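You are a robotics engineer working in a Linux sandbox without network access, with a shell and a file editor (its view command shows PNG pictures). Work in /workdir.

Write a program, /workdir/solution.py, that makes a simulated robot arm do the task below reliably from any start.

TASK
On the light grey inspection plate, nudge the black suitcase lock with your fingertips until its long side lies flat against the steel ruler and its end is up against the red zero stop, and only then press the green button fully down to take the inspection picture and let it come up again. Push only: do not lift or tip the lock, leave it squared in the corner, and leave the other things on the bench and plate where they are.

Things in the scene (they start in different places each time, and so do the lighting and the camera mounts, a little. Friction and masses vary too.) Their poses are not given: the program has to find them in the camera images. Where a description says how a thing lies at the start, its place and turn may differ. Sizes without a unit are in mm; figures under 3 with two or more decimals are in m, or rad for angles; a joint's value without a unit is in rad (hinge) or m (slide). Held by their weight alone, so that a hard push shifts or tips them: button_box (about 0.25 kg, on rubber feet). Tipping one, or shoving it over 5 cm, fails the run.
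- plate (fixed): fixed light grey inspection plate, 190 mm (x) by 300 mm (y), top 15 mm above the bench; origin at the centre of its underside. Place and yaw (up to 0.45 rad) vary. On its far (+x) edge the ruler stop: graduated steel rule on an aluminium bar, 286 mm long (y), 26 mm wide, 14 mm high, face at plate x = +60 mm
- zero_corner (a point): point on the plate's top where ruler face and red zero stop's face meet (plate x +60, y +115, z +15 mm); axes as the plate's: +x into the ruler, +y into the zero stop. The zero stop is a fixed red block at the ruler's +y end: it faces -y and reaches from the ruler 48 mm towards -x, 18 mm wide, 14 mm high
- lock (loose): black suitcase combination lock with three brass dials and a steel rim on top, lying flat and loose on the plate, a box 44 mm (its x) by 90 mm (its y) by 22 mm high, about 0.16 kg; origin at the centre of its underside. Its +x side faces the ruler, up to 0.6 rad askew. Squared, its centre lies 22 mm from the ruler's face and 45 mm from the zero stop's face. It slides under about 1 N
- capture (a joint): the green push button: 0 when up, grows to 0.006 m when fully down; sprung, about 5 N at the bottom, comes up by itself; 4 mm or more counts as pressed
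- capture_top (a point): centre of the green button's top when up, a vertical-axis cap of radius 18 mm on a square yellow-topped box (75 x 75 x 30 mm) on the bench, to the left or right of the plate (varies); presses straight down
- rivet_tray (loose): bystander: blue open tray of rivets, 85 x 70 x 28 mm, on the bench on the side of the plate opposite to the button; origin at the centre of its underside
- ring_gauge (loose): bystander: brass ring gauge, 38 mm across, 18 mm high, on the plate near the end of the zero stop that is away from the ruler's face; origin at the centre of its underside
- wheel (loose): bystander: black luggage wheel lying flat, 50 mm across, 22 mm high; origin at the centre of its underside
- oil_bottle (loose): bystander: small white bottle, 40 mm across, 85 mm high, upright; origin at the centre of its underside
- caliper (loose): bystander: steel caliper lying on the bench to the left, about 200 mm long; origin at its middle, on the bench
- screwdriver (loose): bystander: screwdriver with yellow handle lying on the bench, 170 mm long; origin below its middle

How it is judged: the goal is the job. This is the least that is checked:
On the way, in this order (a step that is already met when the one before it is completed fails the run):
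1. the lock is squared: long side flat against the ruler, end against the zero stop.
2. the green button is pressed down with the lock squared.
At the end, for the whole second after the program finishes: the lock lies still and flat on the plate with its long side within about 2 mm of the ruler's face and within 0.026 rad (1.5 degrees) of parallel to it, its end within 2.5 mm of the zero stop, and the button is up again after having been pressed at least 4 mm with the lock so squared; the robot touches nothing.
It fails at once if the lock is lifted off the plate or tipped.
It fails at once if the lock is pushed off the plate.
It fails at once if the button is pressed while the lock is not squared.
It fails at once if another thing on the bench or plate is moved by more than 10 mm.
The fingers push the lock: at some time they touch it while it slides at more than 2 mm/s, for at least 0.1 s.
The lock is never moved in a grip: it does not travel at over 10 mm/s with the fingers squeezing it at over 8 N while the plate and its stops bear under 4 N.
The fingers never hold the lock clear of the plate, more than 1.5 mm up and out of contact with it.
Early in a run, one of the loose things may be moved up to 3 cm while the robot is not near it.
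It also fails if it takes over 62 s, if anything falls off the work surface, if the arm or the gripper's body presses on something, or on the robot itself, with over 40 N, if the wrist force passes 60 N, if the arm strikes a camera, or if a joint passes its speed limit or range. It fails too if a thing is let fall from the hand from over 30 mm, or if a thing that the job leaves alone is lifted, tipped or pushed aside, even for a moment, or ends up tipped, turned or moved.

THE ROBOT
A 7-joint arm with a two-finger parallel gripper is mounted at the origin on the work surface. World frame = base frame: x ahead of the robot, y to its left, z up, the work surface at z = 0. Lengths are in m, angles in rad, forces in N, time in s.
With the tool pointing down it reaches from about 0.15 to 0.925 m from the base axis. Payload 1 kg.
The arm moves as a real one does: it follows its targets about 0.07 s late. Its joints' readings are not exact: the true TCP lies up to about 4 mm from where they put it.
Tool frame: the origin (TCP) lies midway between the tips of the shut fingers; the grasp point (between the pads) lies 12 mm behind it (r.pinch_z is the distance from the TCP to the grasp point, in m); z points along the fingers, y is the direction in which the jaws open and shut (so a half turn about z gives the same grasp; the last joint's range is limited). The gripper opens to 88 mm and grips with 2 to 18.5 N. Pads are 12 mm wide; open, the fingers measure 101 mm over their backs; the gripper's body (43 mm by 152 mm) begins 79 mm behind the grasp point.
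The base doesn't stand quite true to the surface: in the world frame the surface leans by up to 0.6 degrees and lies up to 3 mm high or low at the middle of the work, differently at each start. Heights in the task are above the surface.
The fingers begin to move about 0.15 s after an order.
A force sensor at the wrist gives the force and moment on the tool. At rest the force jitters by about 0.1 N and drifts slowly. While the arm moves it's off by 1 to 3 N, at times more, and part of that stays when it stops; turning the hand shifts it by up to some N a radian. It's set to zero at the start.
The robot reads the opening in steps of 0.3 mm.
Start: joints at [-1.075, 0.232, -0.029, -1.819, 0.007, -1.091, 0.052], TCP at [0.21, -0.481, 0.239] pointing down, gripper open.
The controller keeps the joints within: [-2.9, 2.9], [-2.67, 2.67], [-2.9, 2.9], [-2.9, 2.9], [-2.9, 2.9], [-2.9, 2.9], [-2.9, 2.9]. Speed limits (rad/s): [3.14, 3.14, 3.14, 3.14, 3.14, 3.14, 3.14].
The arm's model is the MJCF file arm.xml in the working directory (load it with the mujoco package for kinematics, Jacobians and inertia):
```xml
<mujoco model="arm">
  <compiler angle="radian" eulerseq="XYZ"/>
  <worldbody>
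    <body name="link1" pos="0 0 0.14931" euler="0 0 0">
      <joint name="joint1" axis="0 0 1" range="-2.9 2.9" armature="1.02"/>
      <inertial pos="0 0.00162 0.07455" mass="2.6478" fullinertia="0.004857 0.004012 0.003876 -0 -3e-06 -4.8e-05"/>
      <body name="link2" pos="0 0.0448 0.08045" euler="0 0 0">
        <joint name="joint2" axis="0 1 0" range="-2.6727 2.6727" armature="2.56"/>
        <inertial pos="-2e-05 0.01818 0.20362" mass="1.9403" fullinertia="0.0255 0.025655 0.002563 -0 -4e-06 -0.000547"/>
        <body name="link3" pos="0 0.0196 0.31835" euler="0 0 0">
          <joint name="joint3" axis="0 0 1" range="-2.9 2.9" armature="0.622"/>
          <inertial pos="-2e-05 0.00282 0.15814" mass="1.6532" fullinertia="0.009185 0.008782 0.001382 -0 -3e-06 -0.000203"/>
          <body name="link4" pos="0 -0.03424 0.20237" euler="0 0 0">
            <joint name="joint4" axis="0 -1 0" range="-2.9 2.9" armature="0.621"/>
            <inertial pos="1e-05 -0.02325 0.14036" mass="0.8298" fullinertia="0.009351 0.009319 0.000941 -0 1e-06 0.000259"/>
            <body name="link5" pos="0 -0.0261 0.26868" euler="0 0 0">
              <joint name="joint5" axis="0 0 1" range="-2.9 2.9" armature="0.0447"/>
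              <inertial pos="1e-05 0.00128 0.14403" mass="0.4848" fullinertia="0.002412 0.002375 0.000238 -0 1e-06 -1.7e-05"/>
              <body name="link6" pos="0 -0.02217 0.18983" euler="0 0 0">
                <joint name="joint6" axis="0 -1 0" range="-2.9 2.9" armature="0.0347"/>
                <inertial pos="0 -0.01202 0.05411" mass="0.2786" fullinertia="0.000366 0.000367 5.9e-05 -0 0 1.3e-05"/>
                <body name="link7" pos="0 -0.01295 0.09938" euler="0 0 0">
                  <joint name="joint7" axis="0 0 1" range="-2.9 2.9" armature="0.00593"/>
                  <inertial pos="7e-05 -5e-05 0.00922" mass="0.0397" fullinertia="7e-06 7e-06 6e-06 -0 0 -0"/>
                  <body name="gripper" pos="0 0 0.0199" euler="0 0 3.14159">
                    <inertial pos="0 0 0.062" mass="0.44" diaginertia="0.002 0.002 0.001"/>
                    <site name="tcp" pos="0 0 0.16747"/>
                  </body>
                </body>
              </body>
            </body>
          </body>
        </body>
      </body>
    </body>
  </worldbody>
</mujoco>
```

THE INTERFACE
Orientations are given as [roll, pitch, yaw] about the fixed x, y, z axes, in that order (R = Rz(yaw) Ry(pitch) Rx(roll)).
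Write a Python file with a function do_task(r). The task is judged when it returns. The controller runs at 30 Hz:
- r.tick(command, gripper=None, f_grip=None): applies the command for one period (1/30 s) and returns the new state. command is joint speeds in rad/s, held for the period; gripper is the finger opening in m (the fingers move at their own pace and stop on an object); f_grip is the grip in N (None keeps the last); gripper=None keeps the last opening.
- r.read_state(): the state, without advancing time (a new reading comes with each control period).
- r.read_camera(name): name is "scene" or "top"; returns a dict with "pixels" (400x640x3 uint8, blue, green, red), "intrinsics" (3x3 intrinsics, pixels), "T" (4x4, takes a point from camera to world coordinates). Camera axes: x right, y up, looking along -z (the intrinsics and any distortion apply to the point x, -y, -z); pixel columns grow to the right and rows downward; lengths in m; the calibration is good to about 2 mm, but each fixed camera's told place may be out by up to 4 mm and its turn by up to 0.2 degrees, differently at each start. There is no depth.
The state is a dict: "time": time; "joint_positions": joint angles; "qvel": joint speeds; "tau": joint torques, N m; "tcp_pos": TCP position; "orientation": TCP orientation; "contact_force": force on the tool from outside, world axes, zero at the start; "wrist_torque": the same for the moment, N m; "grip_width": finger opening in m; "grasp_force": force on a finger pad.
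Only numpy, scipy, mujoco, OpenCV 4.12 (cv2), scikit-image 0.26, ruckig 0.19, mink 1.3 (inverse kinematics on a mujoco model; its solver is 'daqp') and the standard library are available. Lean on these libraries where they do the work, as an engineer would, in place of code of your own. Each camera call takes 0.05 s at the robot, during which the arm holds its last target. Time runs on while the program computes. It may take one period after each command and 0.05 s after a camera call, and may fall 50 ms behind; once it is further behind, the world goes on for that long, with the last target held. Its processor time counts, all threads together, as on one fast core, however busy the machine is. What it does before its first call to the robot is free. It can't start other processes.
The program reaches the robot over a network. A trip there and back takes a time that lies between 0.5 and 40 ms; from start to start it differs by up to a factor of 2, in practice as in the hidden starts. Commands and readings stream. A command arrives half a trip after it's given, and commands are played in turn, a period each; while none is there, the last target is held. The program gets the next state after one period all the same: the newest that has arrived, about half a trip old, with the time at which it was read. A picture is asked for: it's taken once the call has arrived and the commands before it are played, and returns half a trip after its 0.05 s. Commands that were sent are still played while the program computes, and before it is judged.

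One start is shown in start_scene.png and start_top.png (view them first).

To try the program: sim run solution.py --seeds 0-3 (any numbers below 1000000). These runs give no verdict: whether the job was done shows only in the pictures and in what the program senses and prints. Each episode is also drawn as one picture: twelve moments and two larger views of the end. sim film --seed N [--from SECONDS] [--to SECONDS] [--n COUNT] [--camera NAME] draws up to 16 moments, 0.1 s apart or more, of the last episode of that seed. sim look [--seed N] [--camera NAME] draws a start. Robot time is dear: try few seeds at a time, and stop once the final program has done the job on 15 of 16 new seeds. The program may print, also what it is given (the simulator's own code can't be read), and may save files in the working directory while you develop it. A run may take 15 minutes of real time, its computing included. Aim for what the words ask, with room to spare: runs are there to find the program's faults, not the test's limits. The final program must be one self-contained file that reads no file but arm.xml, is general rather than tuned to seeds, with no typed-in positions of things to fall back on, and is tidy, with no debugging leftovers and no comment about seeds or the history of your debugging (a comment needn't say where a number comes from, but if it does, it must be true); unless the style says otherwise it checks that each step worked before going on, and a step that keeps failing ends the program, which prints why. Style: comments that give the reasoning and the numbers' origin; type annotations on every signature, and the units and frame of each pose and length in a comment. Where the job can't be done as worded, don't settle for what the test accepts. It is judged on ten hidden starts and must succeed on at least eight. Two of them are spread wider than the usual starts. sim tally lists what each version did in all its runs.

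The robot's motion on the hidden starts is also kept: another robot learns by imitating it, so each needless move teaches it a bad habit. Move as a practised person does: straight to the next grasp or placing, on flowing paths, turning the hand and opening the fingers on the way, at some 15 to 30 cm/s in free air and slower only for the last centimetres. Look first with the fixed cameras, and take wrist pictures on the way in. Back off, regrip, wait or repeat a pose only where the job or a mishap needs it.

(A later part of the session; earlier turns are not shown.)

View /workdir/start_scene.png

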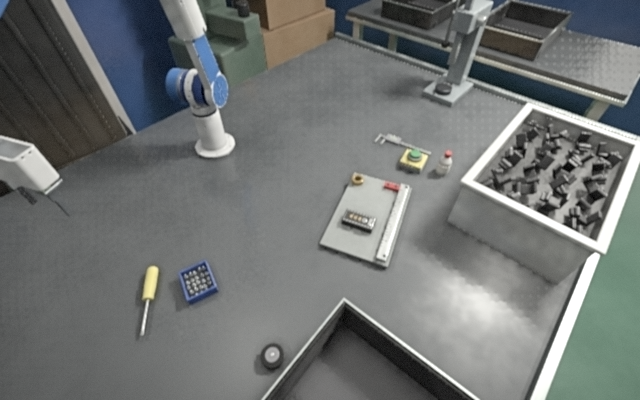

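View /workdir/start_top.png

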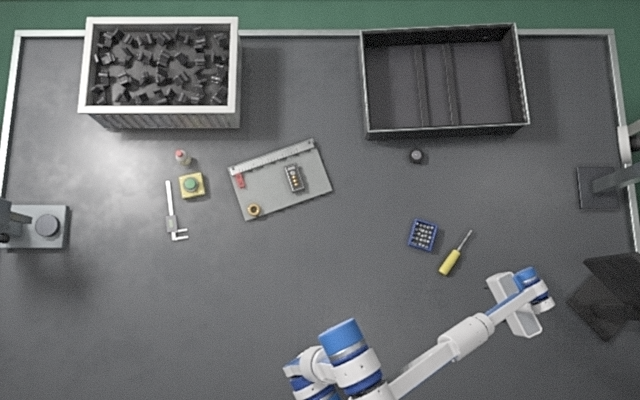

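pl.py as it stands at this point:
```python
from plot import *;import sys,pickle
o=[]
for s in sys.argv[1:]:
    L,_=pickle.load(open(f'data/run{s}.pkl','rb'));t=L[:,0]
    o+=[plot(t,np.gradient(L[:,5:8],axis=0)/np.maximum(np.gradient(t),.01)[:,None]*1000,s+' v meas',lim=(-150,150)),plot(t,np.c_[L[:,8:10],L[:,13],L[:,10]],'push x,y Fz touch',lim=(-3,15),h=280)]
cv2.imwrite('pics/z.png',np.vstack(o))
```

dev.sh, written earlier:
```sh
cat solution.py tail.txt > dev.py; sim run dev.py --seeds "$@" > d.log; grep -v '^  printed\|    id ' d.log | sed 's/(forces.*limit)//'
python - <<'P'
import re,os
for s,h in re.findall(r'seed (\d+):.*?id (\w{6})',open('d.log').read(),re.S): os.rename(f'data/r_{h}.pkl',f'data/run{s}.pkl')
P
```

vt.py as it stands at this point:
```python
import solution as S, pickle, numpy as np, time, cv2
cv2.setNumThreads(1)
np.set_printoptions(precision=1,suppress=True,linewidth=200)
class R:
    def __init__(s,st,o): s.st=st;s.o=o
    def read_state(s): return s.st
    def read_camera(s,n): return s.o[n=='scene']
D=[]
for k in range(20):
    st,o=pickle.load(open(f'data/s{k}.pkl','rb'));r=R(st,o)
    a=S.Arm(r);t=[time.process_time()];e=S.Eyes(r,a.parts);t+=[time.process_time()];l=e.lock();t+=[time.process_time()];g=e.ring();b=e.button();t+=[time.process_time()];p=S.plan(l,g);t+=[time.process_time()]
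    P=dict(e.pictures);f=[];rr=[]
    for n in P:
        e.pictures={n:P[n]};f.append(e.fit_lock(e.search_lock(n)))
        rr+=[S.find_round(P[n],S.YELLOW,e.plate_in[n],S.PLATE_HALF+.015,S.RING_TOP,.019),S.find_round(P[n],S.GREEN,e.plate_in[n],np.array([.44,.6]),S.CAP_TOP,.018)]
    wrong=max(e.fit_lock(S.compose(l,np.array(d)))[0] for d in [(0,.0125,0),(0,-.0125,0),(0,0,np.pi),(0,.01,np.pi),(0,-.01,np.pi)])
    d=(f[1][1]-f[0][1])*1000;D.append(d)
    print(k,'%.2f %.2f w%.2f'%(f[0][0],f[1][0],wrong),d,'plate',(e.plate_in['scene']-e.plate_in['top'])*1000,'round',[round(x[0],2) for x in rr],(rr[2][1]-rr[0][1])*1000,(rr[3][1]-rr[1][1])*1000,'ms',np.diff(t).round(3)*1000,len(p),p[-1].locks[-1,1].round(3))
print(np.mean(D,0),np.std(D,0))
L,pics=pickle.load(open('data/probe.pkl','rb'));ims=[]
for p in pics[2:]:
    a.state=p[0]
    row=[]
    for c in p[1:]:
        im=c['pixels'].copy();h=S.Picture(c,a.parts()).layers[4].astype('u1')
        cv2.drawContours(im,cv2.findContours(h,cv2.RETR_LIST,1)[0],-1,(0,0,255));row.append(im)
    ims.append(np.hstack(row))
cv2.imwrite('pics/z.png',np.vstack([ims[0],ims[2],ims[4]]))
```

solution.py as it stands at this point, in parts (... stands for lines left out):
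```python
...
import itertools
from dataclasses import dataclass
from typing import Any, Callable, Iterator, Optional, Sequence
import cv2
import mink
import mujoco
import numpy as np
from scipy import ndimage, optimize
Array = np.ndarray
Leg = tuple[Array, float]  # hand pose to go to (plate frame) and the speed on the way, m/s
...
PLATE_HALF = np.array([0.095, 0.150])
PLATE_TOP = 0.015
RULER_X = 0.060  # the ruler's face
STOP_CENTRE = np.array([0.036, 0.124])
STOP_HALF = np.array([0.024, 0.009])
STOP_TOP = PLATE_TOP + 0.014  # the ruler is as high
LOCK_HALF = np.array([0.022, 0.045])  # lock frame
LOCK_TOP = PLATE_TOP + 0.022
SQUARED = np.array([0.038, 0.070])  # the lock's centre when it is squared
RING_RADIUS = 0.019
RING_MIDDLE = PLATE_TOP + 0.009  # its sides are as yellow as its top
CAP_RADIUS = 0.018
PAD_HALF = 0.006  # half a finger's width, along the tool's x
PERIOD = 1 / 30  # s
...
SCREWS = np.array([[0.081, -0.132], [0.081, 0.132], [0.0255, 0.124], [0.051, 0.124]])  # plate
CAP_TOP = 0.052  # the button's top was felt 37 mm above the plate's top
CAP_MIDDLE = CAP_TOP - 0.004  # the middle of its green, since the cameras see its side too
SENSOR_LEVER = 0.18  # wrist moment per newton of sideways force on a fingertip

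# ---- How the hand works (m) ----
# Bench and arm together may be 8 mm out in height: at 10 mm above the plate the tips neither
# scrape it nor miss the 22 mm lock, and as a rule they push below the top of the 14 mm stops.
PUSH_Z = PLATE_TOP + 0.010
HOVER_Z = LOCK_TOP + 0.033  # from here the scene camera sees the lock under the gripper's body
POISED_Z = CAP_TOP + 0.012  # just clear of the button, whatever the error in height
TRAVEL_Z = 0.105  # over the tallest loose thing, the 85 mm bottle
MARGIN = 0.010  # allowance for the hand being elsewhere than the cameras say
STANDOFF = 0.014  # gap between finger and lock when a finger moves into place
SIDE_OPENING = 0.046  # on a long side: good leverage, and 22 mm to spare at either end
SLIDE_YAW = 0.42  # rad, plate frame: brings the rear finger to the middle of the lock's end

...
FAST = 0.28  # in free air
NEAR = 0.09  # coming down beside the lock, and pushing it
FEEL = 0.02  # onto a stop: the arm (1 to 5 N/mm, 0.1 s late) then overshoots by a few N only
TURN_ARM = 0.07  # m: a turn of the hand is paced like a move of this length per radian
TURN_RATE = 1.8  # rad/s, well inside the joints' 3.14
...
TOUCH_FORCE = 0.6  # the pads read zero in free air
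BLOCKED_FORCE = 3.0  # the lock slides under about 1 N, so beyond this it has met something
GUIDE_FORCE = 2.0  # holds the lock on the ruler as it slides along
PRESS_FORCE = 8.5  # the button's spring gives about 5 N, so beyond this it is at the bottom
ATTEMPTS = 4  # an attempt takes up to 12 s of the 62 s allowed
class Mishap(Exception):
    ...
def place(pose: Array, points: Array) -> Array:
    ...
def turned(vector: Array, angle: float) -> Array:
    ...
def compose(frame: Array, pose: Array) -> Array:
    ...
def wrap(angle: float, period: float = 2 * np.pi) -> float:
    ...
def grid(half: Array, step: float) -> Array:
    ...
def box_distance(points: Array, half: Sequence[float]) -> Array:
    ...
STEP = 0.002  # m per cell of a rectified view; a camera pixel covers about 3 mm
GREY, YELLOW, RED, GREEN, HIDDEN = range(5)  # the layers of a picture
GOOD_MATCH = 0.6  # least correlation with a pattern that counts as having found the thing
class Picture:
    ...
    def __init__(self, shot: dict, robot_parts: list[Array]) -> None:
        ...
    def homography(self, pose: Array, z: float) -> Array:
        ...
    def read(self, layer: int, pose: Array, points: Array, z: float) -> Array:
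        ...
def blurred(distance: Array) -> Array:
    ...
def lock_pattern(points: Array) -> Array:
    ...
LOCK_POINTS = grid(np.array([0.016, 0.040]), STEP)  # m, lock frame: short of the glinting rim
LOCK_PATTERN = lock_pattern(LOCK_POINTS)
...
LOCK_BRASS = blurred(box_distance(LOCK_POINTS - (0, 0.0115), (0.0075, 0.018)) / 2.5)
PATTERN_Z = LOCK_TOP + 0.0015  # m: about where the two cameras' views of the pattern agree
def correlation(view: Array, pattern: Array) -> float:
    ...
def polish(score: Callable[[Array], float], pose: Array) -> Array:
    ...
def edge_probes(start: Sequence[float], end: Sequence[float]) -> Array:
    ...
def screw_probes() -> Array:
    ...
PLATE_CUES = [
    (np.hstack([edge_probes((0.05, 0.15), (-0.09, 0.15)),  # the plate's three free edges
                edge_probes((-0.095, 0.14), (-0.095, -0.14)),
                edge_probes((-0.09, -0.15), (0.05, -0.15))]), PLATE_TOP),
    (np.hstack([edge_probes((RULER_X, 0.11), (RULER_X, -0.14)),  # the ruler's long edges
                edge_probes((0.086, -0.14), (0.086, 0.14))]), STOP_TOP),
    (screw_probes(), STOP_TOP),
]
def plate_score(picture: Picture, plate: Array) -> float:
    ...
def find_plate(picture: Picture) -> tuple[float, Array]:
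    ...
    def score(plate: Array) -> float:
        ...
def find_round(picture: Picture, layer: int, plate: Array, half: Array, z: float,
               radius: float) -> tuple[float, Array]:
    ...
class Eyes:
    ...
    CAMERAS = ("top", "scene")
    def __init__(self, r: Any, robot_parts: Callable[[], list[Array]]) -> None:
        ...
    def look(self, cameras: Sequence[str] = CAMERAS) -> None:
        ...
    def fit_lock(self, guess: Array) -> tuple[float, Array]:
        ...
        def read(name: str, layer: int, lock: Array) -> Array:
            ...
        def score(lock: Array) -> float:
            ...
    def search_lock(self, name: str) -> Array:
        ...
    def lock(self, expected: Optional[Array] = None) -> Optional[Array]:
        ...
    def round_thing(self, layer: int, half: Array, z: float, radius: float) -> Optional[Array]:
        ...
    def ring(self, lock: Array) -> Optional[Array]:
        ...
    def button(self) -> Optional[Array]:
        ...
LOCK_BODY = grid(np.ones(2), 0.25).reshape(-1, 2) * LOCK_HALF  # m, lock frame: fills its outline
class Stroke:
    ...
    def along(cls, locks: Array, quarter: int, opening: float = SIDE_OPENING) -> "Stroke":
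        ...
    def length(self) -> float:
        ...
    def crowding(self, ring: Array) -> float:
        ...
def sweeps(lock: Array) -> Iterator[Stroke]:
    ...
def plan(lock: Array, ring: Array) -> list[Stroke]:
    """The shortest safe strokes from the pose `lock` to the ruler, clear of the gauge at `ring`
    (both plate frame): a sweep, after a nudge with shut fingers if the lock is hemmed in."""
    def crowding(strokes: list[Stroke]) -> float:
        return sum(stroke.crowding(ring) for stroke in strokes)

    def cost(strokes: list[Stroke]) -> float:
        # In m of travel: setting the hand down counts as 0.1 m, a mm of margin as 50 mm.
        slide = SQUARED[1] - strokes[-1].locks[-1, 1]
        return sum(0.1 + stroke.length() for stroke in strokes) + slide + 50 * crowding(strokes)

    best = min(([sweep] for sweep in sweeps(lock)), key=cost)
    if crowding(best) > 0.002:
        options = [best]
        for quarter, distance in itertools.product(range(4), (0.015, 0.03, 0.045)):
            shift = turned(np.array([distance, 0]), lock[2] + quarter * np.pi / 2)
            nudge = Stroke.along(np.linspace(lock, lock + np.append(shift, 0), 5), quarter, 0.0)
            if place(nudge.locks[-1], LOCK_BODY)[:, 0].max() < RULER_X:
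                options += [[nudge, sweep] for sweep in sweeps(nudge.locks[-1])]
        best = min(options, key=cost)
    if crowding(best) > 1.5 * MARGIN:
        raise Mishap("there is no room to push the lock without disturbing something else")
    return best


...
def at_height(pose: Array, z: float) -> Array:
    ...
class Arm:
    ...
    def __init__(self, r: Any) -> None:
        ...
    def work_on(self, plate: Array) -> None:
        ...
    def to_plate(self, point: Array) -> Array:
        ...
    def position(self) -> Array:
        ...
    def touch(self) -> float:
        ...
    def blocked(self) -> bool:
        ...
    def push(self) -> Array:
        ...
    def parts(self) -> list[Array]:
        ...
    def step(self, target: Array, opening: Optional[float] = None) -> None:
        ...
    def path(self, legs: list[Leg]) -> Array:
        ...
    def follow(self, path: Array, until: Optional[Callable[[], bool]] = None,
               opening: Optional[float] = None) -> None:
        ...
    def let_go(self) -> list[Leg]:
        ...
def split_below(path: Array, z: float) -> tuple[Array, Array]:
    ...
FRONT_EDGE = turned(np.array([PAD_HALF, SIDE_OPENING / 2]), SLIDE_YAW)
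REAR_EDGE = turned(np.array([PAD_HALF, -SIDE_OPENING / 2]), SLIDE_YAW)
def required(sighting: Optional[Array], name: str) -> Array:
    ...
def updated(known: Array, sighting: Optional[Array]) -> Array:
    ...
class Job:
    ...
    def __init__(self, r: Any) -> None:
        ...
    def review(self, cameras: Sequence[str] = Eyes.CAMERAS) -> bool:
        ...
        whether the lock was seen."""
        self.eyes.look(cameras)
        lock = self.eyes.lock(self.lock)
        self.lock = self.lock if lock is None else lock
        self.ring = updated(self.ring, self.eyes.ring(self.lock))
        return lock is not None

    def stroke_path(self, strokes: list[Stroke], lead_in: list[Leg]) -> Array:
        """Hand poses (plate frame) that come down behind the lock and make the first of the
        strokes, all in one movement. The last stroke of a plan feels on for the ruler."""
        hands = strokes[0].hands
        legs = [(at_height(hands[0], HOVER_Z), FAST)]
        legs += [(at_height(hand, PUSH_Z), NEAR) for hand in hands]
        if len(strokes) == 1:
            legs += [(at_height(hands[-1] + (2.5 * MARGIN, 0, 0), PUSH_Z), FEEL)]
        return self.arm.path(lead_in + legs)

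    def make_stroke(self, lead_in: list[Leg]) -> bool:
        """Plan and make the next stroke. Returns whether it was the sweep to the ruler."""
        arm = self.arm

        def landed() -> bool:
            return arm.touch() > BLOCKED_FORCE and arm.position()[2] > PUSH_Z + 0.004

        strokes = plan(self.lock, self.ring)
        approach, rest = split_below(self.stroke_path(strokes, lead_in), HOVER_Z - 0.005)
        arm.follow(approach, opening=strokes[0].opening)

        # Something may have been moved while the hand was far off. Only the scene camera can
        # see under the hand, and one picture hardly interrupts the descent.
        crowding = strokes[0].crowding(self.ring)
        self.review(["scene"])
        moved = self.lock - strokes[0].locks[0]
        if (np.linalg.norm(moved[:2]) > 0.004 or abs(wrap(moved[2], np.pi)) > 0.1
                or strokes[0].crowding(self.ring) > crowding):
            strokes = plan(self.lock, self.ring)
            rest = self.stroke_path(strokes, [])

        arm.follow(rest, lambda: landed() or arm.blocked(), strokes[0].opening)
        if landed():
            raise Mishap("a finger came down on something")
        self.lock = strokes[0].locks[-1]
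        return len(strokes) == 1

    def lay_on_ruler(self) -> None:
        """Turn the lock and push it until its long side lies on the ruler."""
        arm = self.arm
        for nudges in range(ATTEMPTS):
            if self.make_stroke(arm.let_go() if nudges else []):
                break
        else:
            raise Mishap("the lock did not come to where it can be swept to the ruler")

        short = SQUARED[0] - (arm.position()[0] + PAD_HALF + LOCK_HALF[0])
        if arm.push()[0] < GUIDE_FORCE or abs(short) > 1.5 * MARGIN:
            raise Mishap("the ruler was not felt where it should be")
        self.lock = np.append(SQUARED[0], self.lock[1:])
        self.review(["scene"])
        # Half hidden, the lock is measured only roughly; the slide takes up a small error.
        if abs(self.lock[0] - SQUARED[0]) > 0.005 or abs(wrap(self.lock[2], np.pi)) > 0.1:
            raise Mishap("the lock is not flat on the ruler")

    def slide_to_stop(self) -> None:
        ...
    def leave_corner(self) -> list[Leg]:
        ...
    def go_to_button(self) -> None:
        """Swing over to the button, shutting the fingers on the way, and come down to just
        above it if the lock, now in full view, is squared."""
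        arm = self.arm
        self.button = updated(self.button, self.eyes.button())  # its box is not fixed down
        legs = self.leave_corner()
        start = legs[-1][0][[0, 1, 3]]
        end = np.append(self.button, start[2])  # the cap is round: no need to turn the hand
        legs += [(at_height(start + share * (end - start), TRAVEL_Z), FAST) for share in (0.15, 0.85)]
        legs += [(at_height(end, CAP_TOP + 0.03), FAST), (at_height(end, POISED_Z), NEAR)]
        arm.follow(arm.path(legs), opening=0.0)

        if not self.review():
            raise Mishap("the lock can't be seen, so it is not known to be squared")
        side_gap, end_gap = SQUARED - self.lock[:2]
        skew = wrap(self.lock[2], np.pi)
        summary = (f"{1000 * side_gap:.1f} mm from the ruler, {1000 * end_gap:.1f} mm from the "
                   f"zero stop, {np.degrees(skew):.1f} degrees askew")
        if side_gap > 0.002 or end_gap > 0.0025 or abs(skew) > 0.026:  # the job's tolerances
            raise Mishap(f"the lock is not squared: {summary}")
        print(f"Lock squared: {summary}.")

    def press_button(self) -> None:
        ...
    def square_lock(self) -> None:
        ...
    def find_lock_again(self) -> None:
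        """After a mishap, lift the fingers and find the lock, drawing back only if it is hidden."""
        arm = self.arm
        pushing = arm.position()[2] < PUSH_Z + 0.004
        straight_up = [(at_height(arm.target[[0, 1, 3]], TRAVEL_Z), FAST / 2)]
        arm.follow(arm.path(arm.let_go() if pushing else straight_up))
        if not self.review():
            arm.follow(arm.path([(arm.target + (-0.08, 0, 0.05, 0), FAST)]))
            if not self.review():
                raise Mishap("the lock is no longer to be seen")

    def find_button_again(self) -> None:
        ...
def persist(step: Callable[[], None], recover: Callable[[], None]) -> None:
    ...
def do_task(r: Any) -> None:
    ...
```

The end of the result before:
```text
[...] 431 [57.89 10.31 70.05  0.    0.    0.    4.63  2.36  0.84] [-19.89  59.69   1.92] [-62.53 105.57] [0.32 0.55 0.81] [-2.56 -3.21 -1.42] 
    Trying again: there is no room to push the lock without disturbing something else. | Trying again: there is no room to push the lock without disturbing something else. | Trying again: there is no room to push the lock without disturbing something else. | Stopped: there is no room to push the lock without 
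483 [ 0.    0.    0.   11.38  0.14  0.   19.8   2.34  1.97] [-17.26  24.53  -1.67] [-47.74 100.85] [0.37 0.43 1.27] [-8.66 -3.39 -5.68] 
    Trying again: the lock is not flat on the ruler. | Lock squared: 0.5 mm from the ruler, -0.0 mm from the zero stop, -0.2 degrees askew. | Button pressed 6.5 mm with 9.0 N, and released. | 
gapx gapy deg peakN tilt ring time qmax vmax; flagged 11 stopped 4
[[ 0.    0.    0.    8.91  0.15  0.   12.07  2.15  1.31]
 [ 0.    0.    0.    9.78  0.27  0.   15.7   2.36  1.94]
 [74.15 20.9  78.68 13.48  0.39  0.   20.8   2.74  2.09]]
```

```bash
cd /workdir; python - <<'E'
s=open('solution.py').read()
def rep(a,b):
    global s
    assert a in s,a
    s=s.replace(a,b)
def cut(a,b,new):
    global s
    i=s.index(a);j=s.index(b,i);s=s[:i]+new+s[j:]
rep("def plan(",'''def nudges(lock: Array) -> Iterator[Stroke]:
    """Short, straight pushes with shut fingers on the middle of each face of a lock at the pose
    `lock` (plate frame), leaving out those that would run it into the ruler."""
    for quarter, distance in itertools.product(range(4), (0.015, 0.03, 0.045)):
        shift = turned(np.array([distance, 0]), lock[2] + quarter * np.pi / 2)
        end = lock + np.append(shift, 0)
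        if place(end, LOCK_BODY)[:, 0].max() < RULER_X:
            yield Stroke.along(np.linspace(lock, end, 5), quarter, opening=0.0)


def plan(''')
rep("a sweep, after a nudge with shut fingers if the lock is hemmed in.","a sweep, after one or two nudges if the lock is hemmed in.")
cut("    if crowding(best) > 0.002:","    if crowding(best) > 1.5",'''    starts: list[list[Stroke]] = [[]]
    for tolerated in (0.002, 0.006):  # m of crowding that is not worth a first, a second nudge
        if crowding(best) <= tolerated:
            break
        starts = [start + [nudge] for start in starts
                  for nudge in nudges(start[-1].locks[-1] if start else lock)
                  if crowding(start + [nudge]) < min(crowding(best), MARGIN)]
        best = min([best] + [start + [sweep] for start in starts
                             for sweep in sweeps(start[-1].locks[-1])], key=cost)
''')
rep('''        for nudges in range(ATTEMPTS):
            if self.make_stroke(arm.let_go() if nudges else []):''','''        for strokes_made in range(ATTEMPTS):
            if self.make_stroke(arm.let_go() if strokes_made else []):''')
open('solution.py','w').write(s)
E
python fake.py 0 500 | cut -c1-200
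```

```text
96 [ 0.    0.    0.    9.    0.35  0.   17.77  2.02  1.88] [-26.25 -49.06   1.98] [-72.22 128.84] [0.57 0.48 1.09] [-5.97 -1.37  6.61] 
    Trying again: the lock is not flat on the ruler. | Lock squared: -0.8 mm from the ruler, -0.5 mm from the zero stop, 0.4 degrees askew. | Button pressed 6.5 mm with 9.0 N, and released. | 
113 [ 0.    0.    0.   13.48  0.23  0.   15.8   2.26  2.  ] [-13.35  31.83  -1.83] [-66.63 121.76] [0.54 0.25 1.49] [-7.38  3.26  9.81] 
    Trying again: the lock is not flat on the ruler. | Lock squared: -0.3 mm from the ruler, 0.1 mm from the zero stop, 0.2 degrees askew. | Button pressed 6.5 mm with 9.0 N, and released. | 
166 [74.15 18.83 58.56  0.    0.    0.    2.43  1.96  0.31] [-36.15  51.17  -1.02] [-61.95 104.47] [0.36 0.54 1.46] [-1.3   0.94 -2.6 ] 
    Trying again: there is no room to push the lock without disturbing something else. | Trying again: there is no room to push the lock without disturbing something else. | Trying again: there is no 
280 [ 0.    0.    0.    9.13  0.23  0.   15.7   2.27  1.36] [-17.01 -77.28  -1.14] [-65.04 107.36] [0.53 0.34 1.25] [-0.65 -1.77 -1.45] 
    Trying again: the lock is not flat on the ruler. | Lock squared: -0.8 mm from the ruler, 0.1 mm from the zero stop, 0.2 degrees askew. | Button pressed 6.5 mm with 9.0 N, and released. | 
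306 [ 0.    0.    0.   13.39  0.18  0.   20.8   2.41  2.09] [-51.44  -0.57  -1.71] [-45.58 100.59] [0.34 0.21 1.16] [-7.32  6.91 -5.12] 
    Trying again: the lock is not flat on the ruler. | Lock squared: -0.2 mm from the ruler, -0.3 mm from the zero stop, 0.4 degrees askew. | Button pressed 6.5 mm with 9.0 N, and released. | 
309 [ 0.    0.    0.   11.18  0.18  0.   15.57  2.74  1.95] [ -5.38 -51.09  -1.24] [-59.16 109.04] [0.57 0.49 0.87] [-5.51 -7.95  0.17] 
    Trying again: the lock is not flat on the ruler. | Lock squared: 0.3 mm from the ruler, -0.3 mm from the zero stop, -0.0 degrees askew. | Button pressed 6.5 mm with 9.0 N, and released. | 
344 [52.13 20.9  57.57  0.    0.    0.    4.3   2.14  0.63] [-14.13  49.1   -1.  ] [-48.31  92.29] [0.34 0.53 1.48] [-6.46 -1.12  4.34] 
    Trying again: there is no room to push the lock without disturbing something else. | Trying again: there is no room to push the lock without disturbing something else. | Trying again: there is no 
483 [ 0.    0.    0.   11.38  0.14  0.   19.8   2.34  1.97] [-17.26  24.53  -1.67] [-47.74 100.85] [0.37 0.43 1.27] [-8.66 -3.39 -5.68] 
    Trying again: the lock is not flat on the ruler. | Lock squared: 0.5 mm from the ruler, -0.0 mm from the zero stop, -0.2 degrees askew. | Button pressed 6.5 mm with 9.0 N, and released. | 
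gapx gapy deg peakN tilt ring time qmax vmax; flagged 8 stopped 2
[[ 0.    0.    0.    8.91  0.15  0.   12.1   2.15  1.32]
 [ 0.    0.    0.    9.78  0.27  0.   15.8   2.36  1.94]
 [74.15 20.9  58.56 13.48  0.39  0.   20.8   2.74  2.09]]
```

```bash
cd /workdir; bash dev.sh 1,7,12; python pl.py 1 7 12
```

View /workdir/pics/z.png

```text
seed 1: ran (14.53 s, 0.16 s of it while the program computed)
  peaks : {'wrist_N': 12.28, 'joint_speed': 0.42}
      t=2.98 True [ -33.6  -37.4 5177.9] -> [ -33.7  -36.8 5163.4] [0. 0.]
      t=5.44 True [  38.   -80.  6283.2] -> [  37.9  -80.4 6293.4] [0. 0.]
      t=11.18 True [  38.    70.  6293.4] -> [  38.7   70.2 6286.8] [0. 0.]
    Lock squared: -0.7 mm from the ruler, -0.2 mm from the zero stop, 0.2 degrees askew.
    Button pressed 6.8 mm with 8.9 N, and released.
seed 7: ran (36.3 s, 0.16 s of it while the program computed)
  peaks : {'wrist_N': 12.28, 'joint_speed': 0.45}
      t=3.34 True [ -17.5   24.8 4677.6] -> [ -19.    25.3 4684.9] [0. 0.]
      t=6.23 True [  38.   -36.6 6283.2] -> [  37.5  -30.5 6243.5] [0. 0.]
      t=11.32 True [  38.    70.  6243.5] -> [  39.1   70.8 6249.6] [0. 0.]
    Trying again: the lock is not squared: -1.1 mm from the ruler, -0.8 mm from the zero stop, -1.9 degrees askew.
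      t=12.12 True [  39.1   70.8 6249.6] -> [  39.1   70.8 6249.6] [0. 0.]
      t=13.36 True [  39.1   70.8 6249.6] -> [  38.9   71.8 6240.7] [0. 0.]
      t=14.91 True [  38.    70.1 6283.2] -> [  39.    71.6 6223.5] [0. 0.]
      t=19.12 True [  38.    70.  6223.5] -> [  39.2   70.8 6238.1] [0. 0.]
    Trying again: the lock is not squared: -1.2 mm from the ruler, -0.8 mm from the zero stop, -2.6 degrees askew.
      t=19.93 True [  39.2   70.8 6238.1] -> [  39.1   70.8 6250.5] [0. 0.]
      t=21.17 True [  39.1   70.8 6250.5] -> [  38.9   71.6 6242.5] [0. 0.]
      t=22.72 True [  38.    70.1 6283.2] -> [  39.    71.7 6220.5] [0. 0.]
      t=26.97 True [  38.    70.  6220.5] -> [  39.    70.9 6243.9] [0. 0.]
    Trying again: the lock is not squared: -1.0 mm from the ruler, -0.9 mm from the zero stop, -2.3 degrees askew.
      t=27.77 True [  39.    70.9 6243.9] -> [  39.    70.8 6243.6] [0. 0.]
      t=29.01 True [  39.    70.8 6243.6] -> [  38.9   71.7 6237.1] [0. 0.]
      t=30.56 True [  38.    69.9 6283.2] -> [  39.    71.6 6217.4] [0. 0.]
      t=34.82 True [  38.    70.  6217.4] -> [  39.1   70.8 6248.9] [0. 0.]
    Stopped: the lock is not squared: -1.1 mm from the ruler, -0.8 mm from the zero stop, -2.0 degrees askew.
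seed 12: ran (12.92 s, 0.15 s of it while the program computed)
  peaks : {'wrist_N': 13.48, 'joint_speed': 0.42}
      t=3.12 True [ -12.8   43.9 2601.1] -> [ -12.7   44.  2582.1] [0. 0.]
      t=4.97 True [  38.    30.  3141.6] -> [  38.2   30.6 3124. ] [0. 0.]
      t=9.82 True [  38.   70. 3124.] -> [  39.2   69.8 3136.4] [0. 0.]
    Lock squared: -1.2 mm from the ruler, 0.2 mm from the zero stop, -0.3 degrees askew.
    Button pressed 6.3 mm with 9.8 N, and released.
seed 1 drawn, picture: /workdir/pics/film_31_1.png
seed 7 drawn, picture: /workdir/pics/film_31_7.png
seed 12 drawn, picture: /workdir/pics/film_31_12.png
3 run
```

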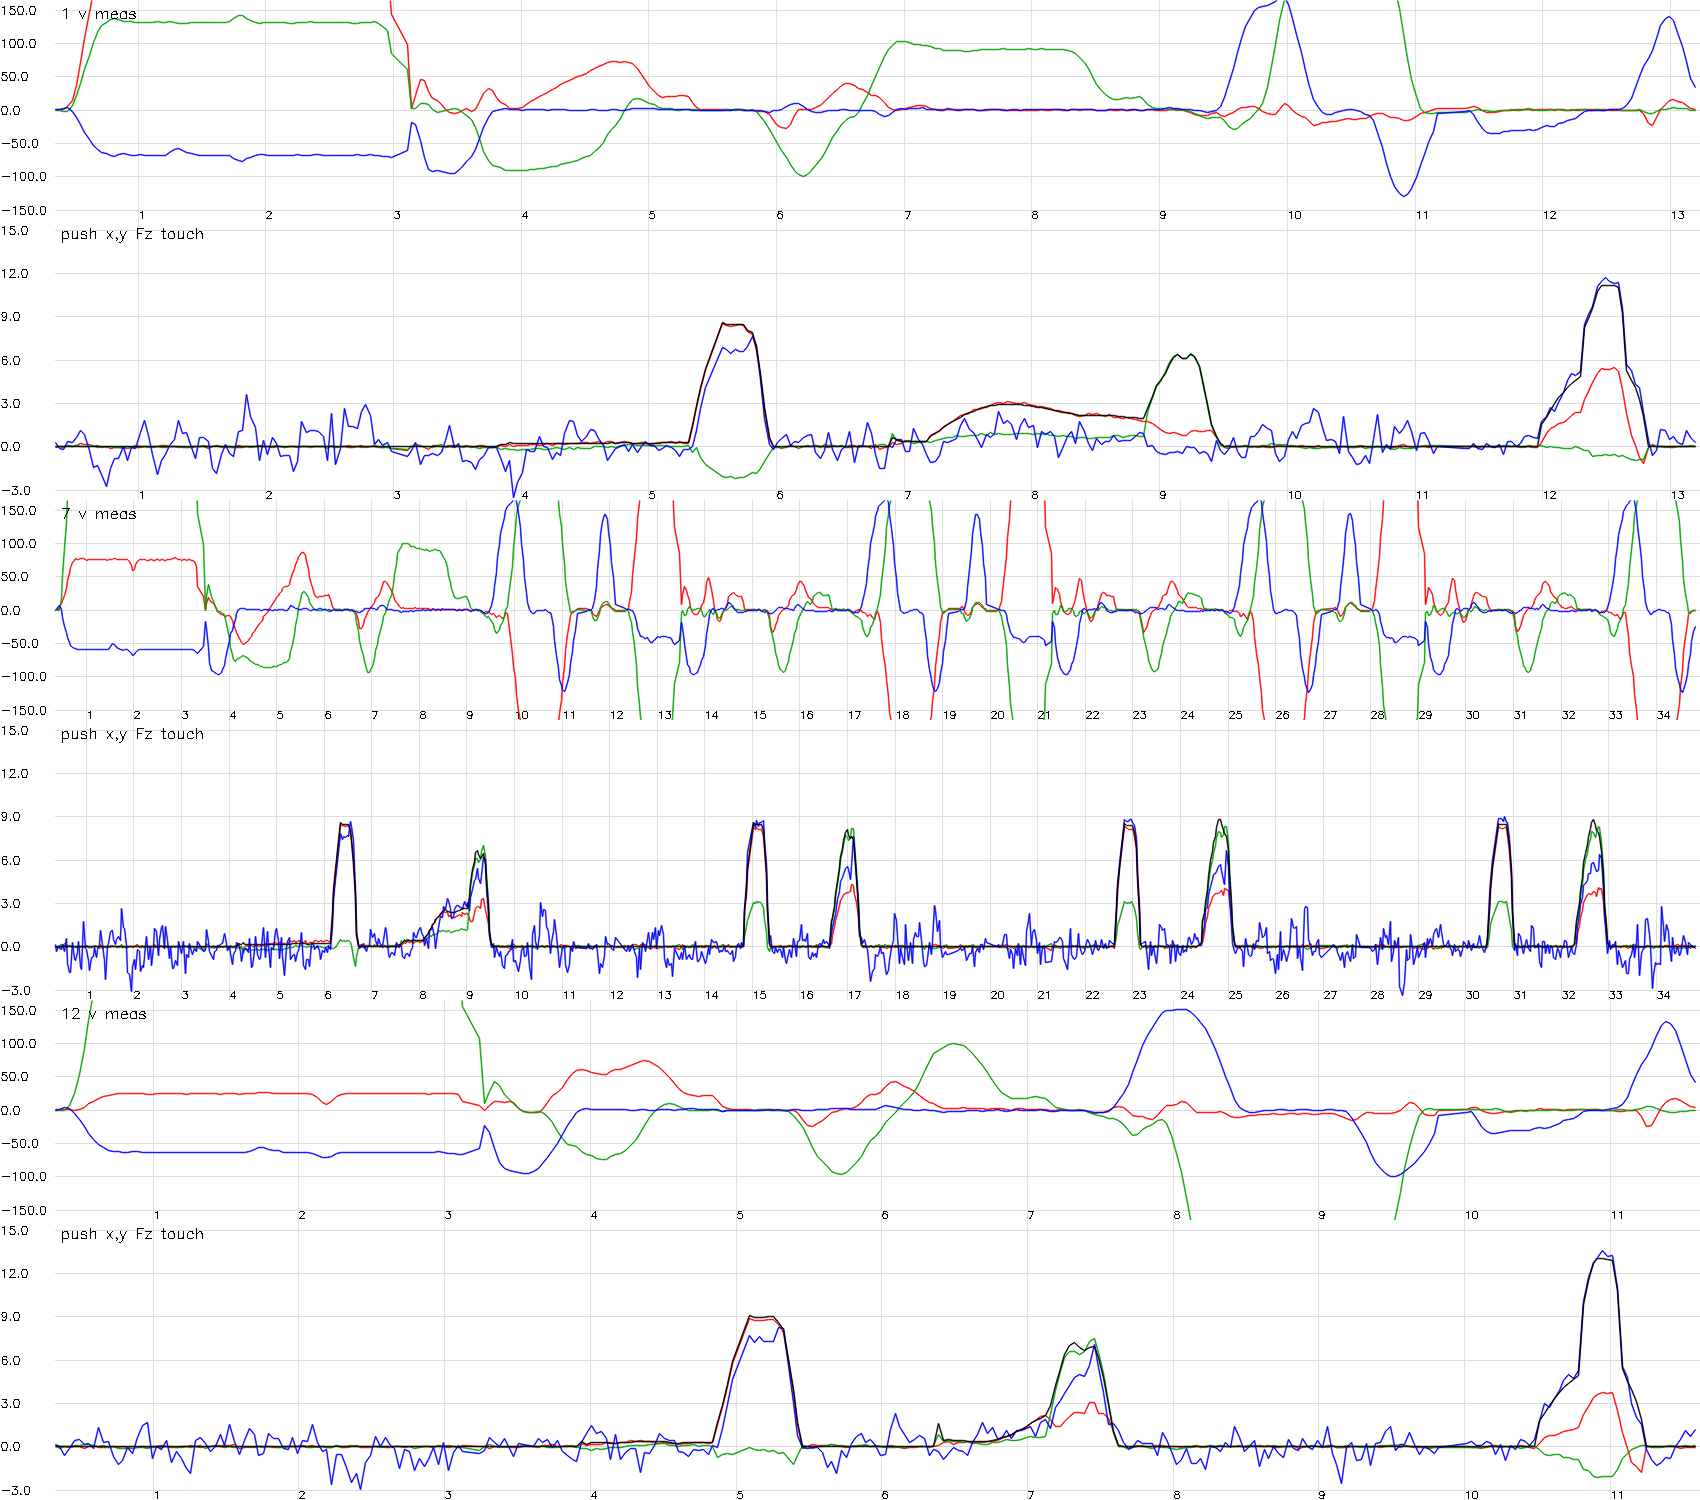

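```bash
cd /workdir; cat > fin.py <<'E'
import solution as S, pickle, numpy as np, sys, cv2
np.set_printoptions(precision=1,suppress=True,linewidth=220)
class R:
    def __init__(s,p): s.p=p;s.i=0
    def read_state(s): return s.p[s.i][1]
    def read_camera(s,n): return s.p[s.i+(n=='scene')][2]
ims=[];V=[]
for k in sys.argv[1:]:
    L,p=pickle.load(open(f'data/run{k}.pkl','rb'));r=R(p);a=S.Arm(r);e=S.Eyes(r,a.parts);r.i=len(p)-2;a.state=r.read_state();e.look();P=dict(e.pictures)
    l=e.lock();row=[];out=[]
    for n in P:
        e.pictures={n:P[n]};m,q=e.fit_lock(l);out+=[round(m,2),np.r_[S.SQUARED-q[:2],S.wrap(q[2],np.pi)]*1000];V.append((P[n],e.plate_in[n],l))
        g=S.grid(np.array([.055,.075]),.0004)+S.SQUARED;im=cv2.cvtColor(P[n].read(0,e.plate_in[n],g,.037).clip(0,255).astype('u1'),8)
        im[P[n].read(4,e.plate_in[n],g,.037)>.5,0]=255
        im[np.abs(S.box_distance(g-S.SQUARED,S.LOCK_HALF))<.00021]=(0,255,0);row.append(im)
    print(k,*out,(e.plate_in['scene']-e.plate_in['top'])*1000);ims+=row
while len(ims)%4: ims.append(ims[0]*0)
cv2.imwrite('pics/z.png',np.vstack([np.hstack(ims[i:i+4]) for i in range(0,len(ims),4)]))
for half,wy in [((.016,.04),.33),((.016,.04),0),((.014,.038),0),((.02,.044),0),((.02,.044),.33),((.022,.046),0)]:
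    G=S.grid(np.array(half),.002);T=S.lock_pattern(G);Y=S.blurred(S.box_distance(G-(0,.0115),(.0075,.018))/2.5);o=[]
    for p,pl,l in V:
        f=lambda q:(1-wy)*S.correlation(p.read(0,S.compose(pl,q),G,S.PATTERN_Z),T)+wy*S.correlation(p.read(1,S.compose(pl,q),G,S.PATTERN_Z),Y)
        q=S.polish(f,l);o.append(np.r_[S.SQUARED-q[:2],S.wrap(q[2],np.pi)]*1000)
    o=np.array(o);print(half,wy,'top',o[::2].mean(0),o[::2].std(0),o[::2,2],'scene',o[1::2].mean(0),o[1::2].std(0),o[1::2,2])
E
python fin.py 1 3 4 7 12
```

View /workdir/pics/z.png

```text
1 0.9 [-0.5  0.   0.5] 0.75 [-1.  -0.8  7.7] [ 5.9 -7.2  1.4]
3 0.86 [-0.7 -0.7 -1.4] 0.72 [ 0.3 -0.5 -6.7] [1.1 2.9 8.6]
4 0.88 [-0.2  0.4  7.1] 0.86 [-0.1 -0.6 -3.1] [-2.4  2.   2.3]
7 0.82 [ -1.1  -0.2 -14.4] 0.8 [ -1.   -1.7 -50.2] [-1.   3.2  2.7]
12 0.82 [-1.1 -0.2 -3.3] 0.84 [-1.4  0.7 -5.7] [ 4.5 -8.2 13. ]
(0.016, 0.04) 0.33 top [-0.7 -0.1 -2.3] [0.4 0.4 7. ] [  0.5  -1.2   7.1 -14.4  -3.6] scene [ -0.6  -0.6 -12.4] [ 0.7  0.8 19.3] [  3.9  -6.7  -3.1 -50.2  -5.7]
(0.016, 0.04) 0 top [-0.7 -0.1 -1.5] [0.3 0.4 3.5] [-4.3 -1.5  3.4 -6.2  1.1] scene [ -0.6  -0.6 -17.8] [ 0.6  0.7 19.6] [ -3.5 -15.4  -3.4 -56.1 -10.8]
(0.014, 0.038) 0 top [-0.6 -0.   1.7] [0.5 0.3 6.5] [ 9.6  0.4  7.3 -9.   0.2] scene [ -0.7  -0.4 -14.7] [ 0.5  0.8 15.6] [ -0.4 -16.    1.4 -42.1 -16.5]
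(0.02, 0.044) 0 top [-0.8 -0.  -1.3] [0.5 0.5 4.9] [-2.4  0.6  6.6 -8.4 -3. ] scene [ -0.6  -0.3 -11.9] [ 0.5  0.8 14.9] [  0.4  -9.   -0.4 -40.4 -10.2]
(0.02, 0.044) 0.33 top [-0.7 -0.1  1.1] [0.5 0.5 7.5] [  8.4   1.5   8.9 -11.7  -1.4] scene [-0.7 -0.3 -9.7] [ 0.4  0.9 15.7] [  3.7  -9.2   2.7 -39.6  -6.1]
(0.022, 0.046) 0 top [-0.4 -0.   0.7] [0.5 0.5 3.2] [ 4.8  0.   3.3 -4.5  0.1] scene [ -1.   -0.1 -10.2] [ 0.5  0.8 11.5] [  3.   -8.   -1.5 -29.9 -14.6]
```

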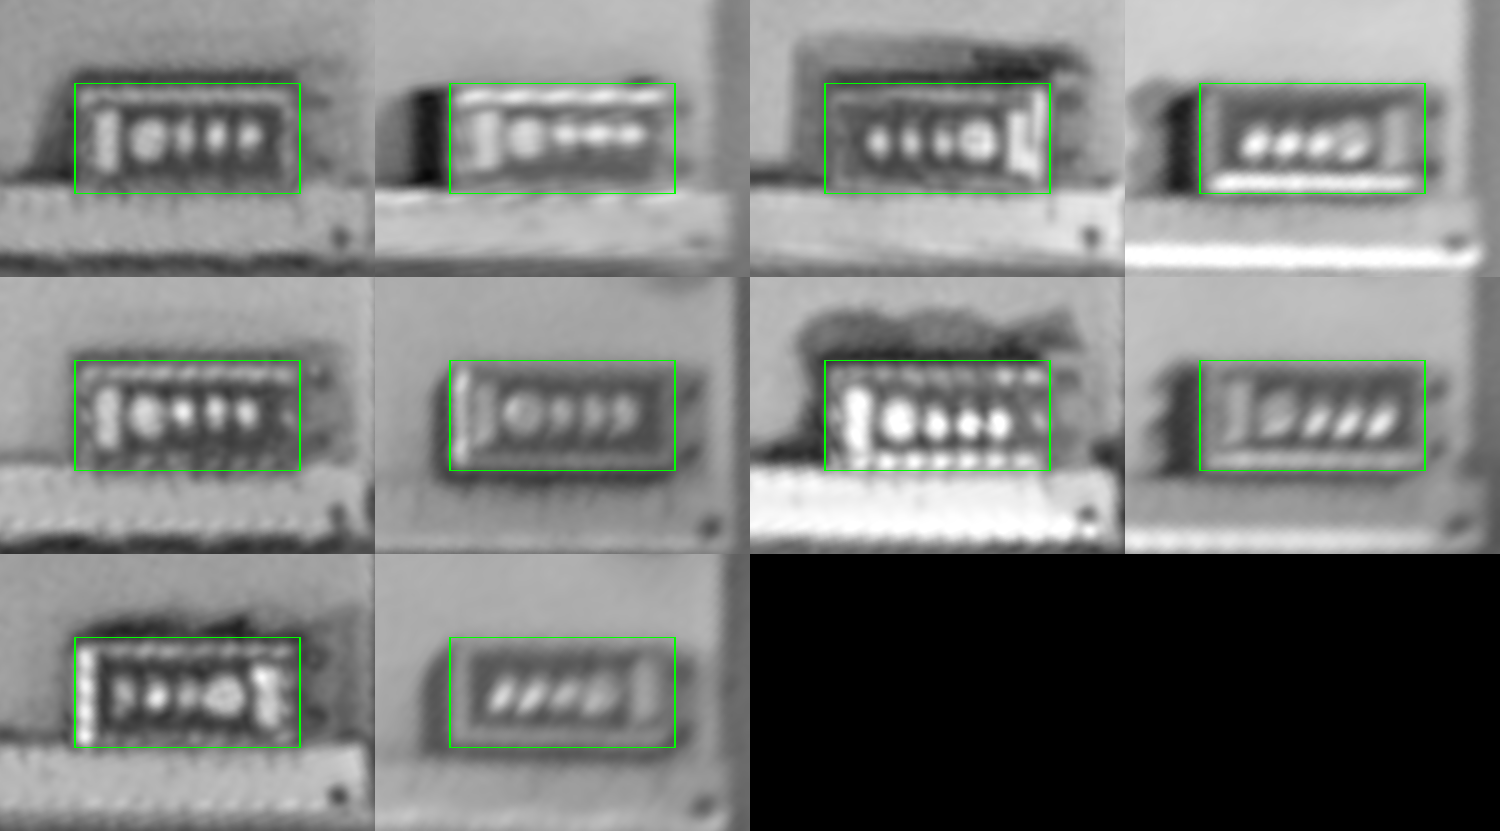

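```bash
cd /workdir; python - <<'E'
s=open('solution.py').read()
def rep(a,b):
    global s
    assert a in s,a
    s=s.replace(a,b)
rep('''        if not self.review():
            raise Mishap("the lock can't be seen, so''','''        # The top camera is asked first: seen from the side, glints on the dials twist the fit.
        if not (self.review(["top"]) or self.review(["scene"])):
            raise Mishap("the lock can't be seen, so''')
rep('''        if side_gap > 0.002 or end_gap > 0.0025 or abs(skew) > 0.026:  # the job's tolerances
''','''        # The limits are the job's. A true skew of 0.026 rad holds the centre 1.2 mm off the
        # ruler, so a skew that comes with no gap at all is a misreading.
        if side_gap > 0.002 or end_gap > 0.0025 or (abs(skew) > 0.026 and side_gap > 0):
''')
rep('''        # Half hidden, the lock is measured only roughly; the slide takes up a small error.
        if abs(self.lock[0] - SQUARED[0]) > 0.005 or abs(wrap(self.lock[2], np.pi)) > 0.1:''','''        # A skewed lock stands off the ruler. The slide takes up what is too small to show here.
        if abs(self.lock[0] - SQUARED[0]) > 0.005:''')
rep("HOVER_Z = LOCK_TOP + 0.033  # from here the scene camera sees the lock under the gripper's body\n","""HOVER_Z = LOCK_TOP + 0.035  # where a move through free air bends into the descent
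LOOK_Z = HOVER_Z - 0.011  # just after that bend: the scene camera sees under the gripper's body
""")
rep('''lead_in: list[Leg]) -> Array:
        """Hand poses (plate frame) that come down behind the lock and make the first of the
        strokes, all in one movement. The last stroke of a plan feels on for the ruler."""''','''lead_in: list[Leg], z: float) -> Array:
        """Hand poses (plate frame) that come down from height z, m, behind the lock and make the
        first of the strokes, in one movement. The last stroke of a plan feels on for the ruler."""''')
rep("at_height(hands[0], HOVER_Z)","at_height(hands[0], z)")
rep("self.stroke_path(strokes, lead_in), HOVER_Z - 0.005)","self.stroke_path(strokes, lead_in, HOVER_Z), LOOK_Z)")
rep("self.stroke_path(strokes, [])","self.stroke_path(strokes, [], LOOK_Z)")
open('solution.py','w').write(s)
E
python fake.py 500 700 | cut -c1-200
python - <<'E'
import solution as S, pickle, numpy as np, cv2
class R:
    def read_state(s): return pics[0][0]
L,pics=pickle.load(open('data/probe.pkl','rb'));ims=[];a=S.Arm(R())
for p in pics[2:]:
    a.state=p[0];row=[]
    for c in p[1:]:
        im=c['pixels'].copy();h=S.Picture(c,a.parts()).layers[4].astype('u1')
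        cv2.drawContours(im,cv2.findContours(h,cv2.RETR_LIST,1)[0],-1,(0,0,255));row.append(im)
    ims.append(np.hstack(row))
cv2.imwrite('pics/z.png',np.vstack([ims[0],ims[2],ims[4]]))
E
```

View /workdir/pics/z.png

```text
536 [ 0.    0.    0.    8.92  0.3   0.   16.5   2.17  1.92] [ -3.8  -18.8   -1.32] [-67.8  111.42] [0.49 0.19 1.44] [-6.    4.22 -0.34] 
    Trying again: the lock is not flat on the ruler. | Lock squared: 0.2 mm from the ruler, 0.2 mm from the zero stop, 0.1 degrees askew. | Button pressed 6.5 mm with 9.0 N, and released. | 
553 [57.12  3.59 55.42  1.6   0.08  0.    5.93  2.16  0.65] [-33.31  56.63  -0.97] [-51.14 107.76] [0.53 0.27 0.85] [ 3.03  1.25 10.67] 
    Trying again: there is no room to push the lock without disturbing something else. | Trying again: there is no room to push the lock without disturbing something else. | Trying again: there is no 
666 [ 0.    0.    0.    9.43  0.19  0.   16.1   2.1   2.01] [-10.22   9.35  -1.78] [-65.48 113.57] [0.47 0.25 0.92] [-7.73  7.33  2.12] 
    Trying again: the ruler was not felt where it should be. | Lock squared: 0.1 mm from the ruler, -0.4 mm from the zero stop, 0.1 degrees askew. | Button pressed 6.5 mm with 9.0 N, and released. | 
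gapx gapy deg peakN tilt ring time qmax vmax; flagged 3 stopped 1
[[ 0.    0.    0.    8.85  0.15  0.   11.98  2.17  1.33]
 [ 0.    0.    0.    9.72  0.26  0.   16.11  2.37  1.95]
 [57.12  3.59 55.42 10.37  0.33  0.   19.13  2.8   2.08]]
```

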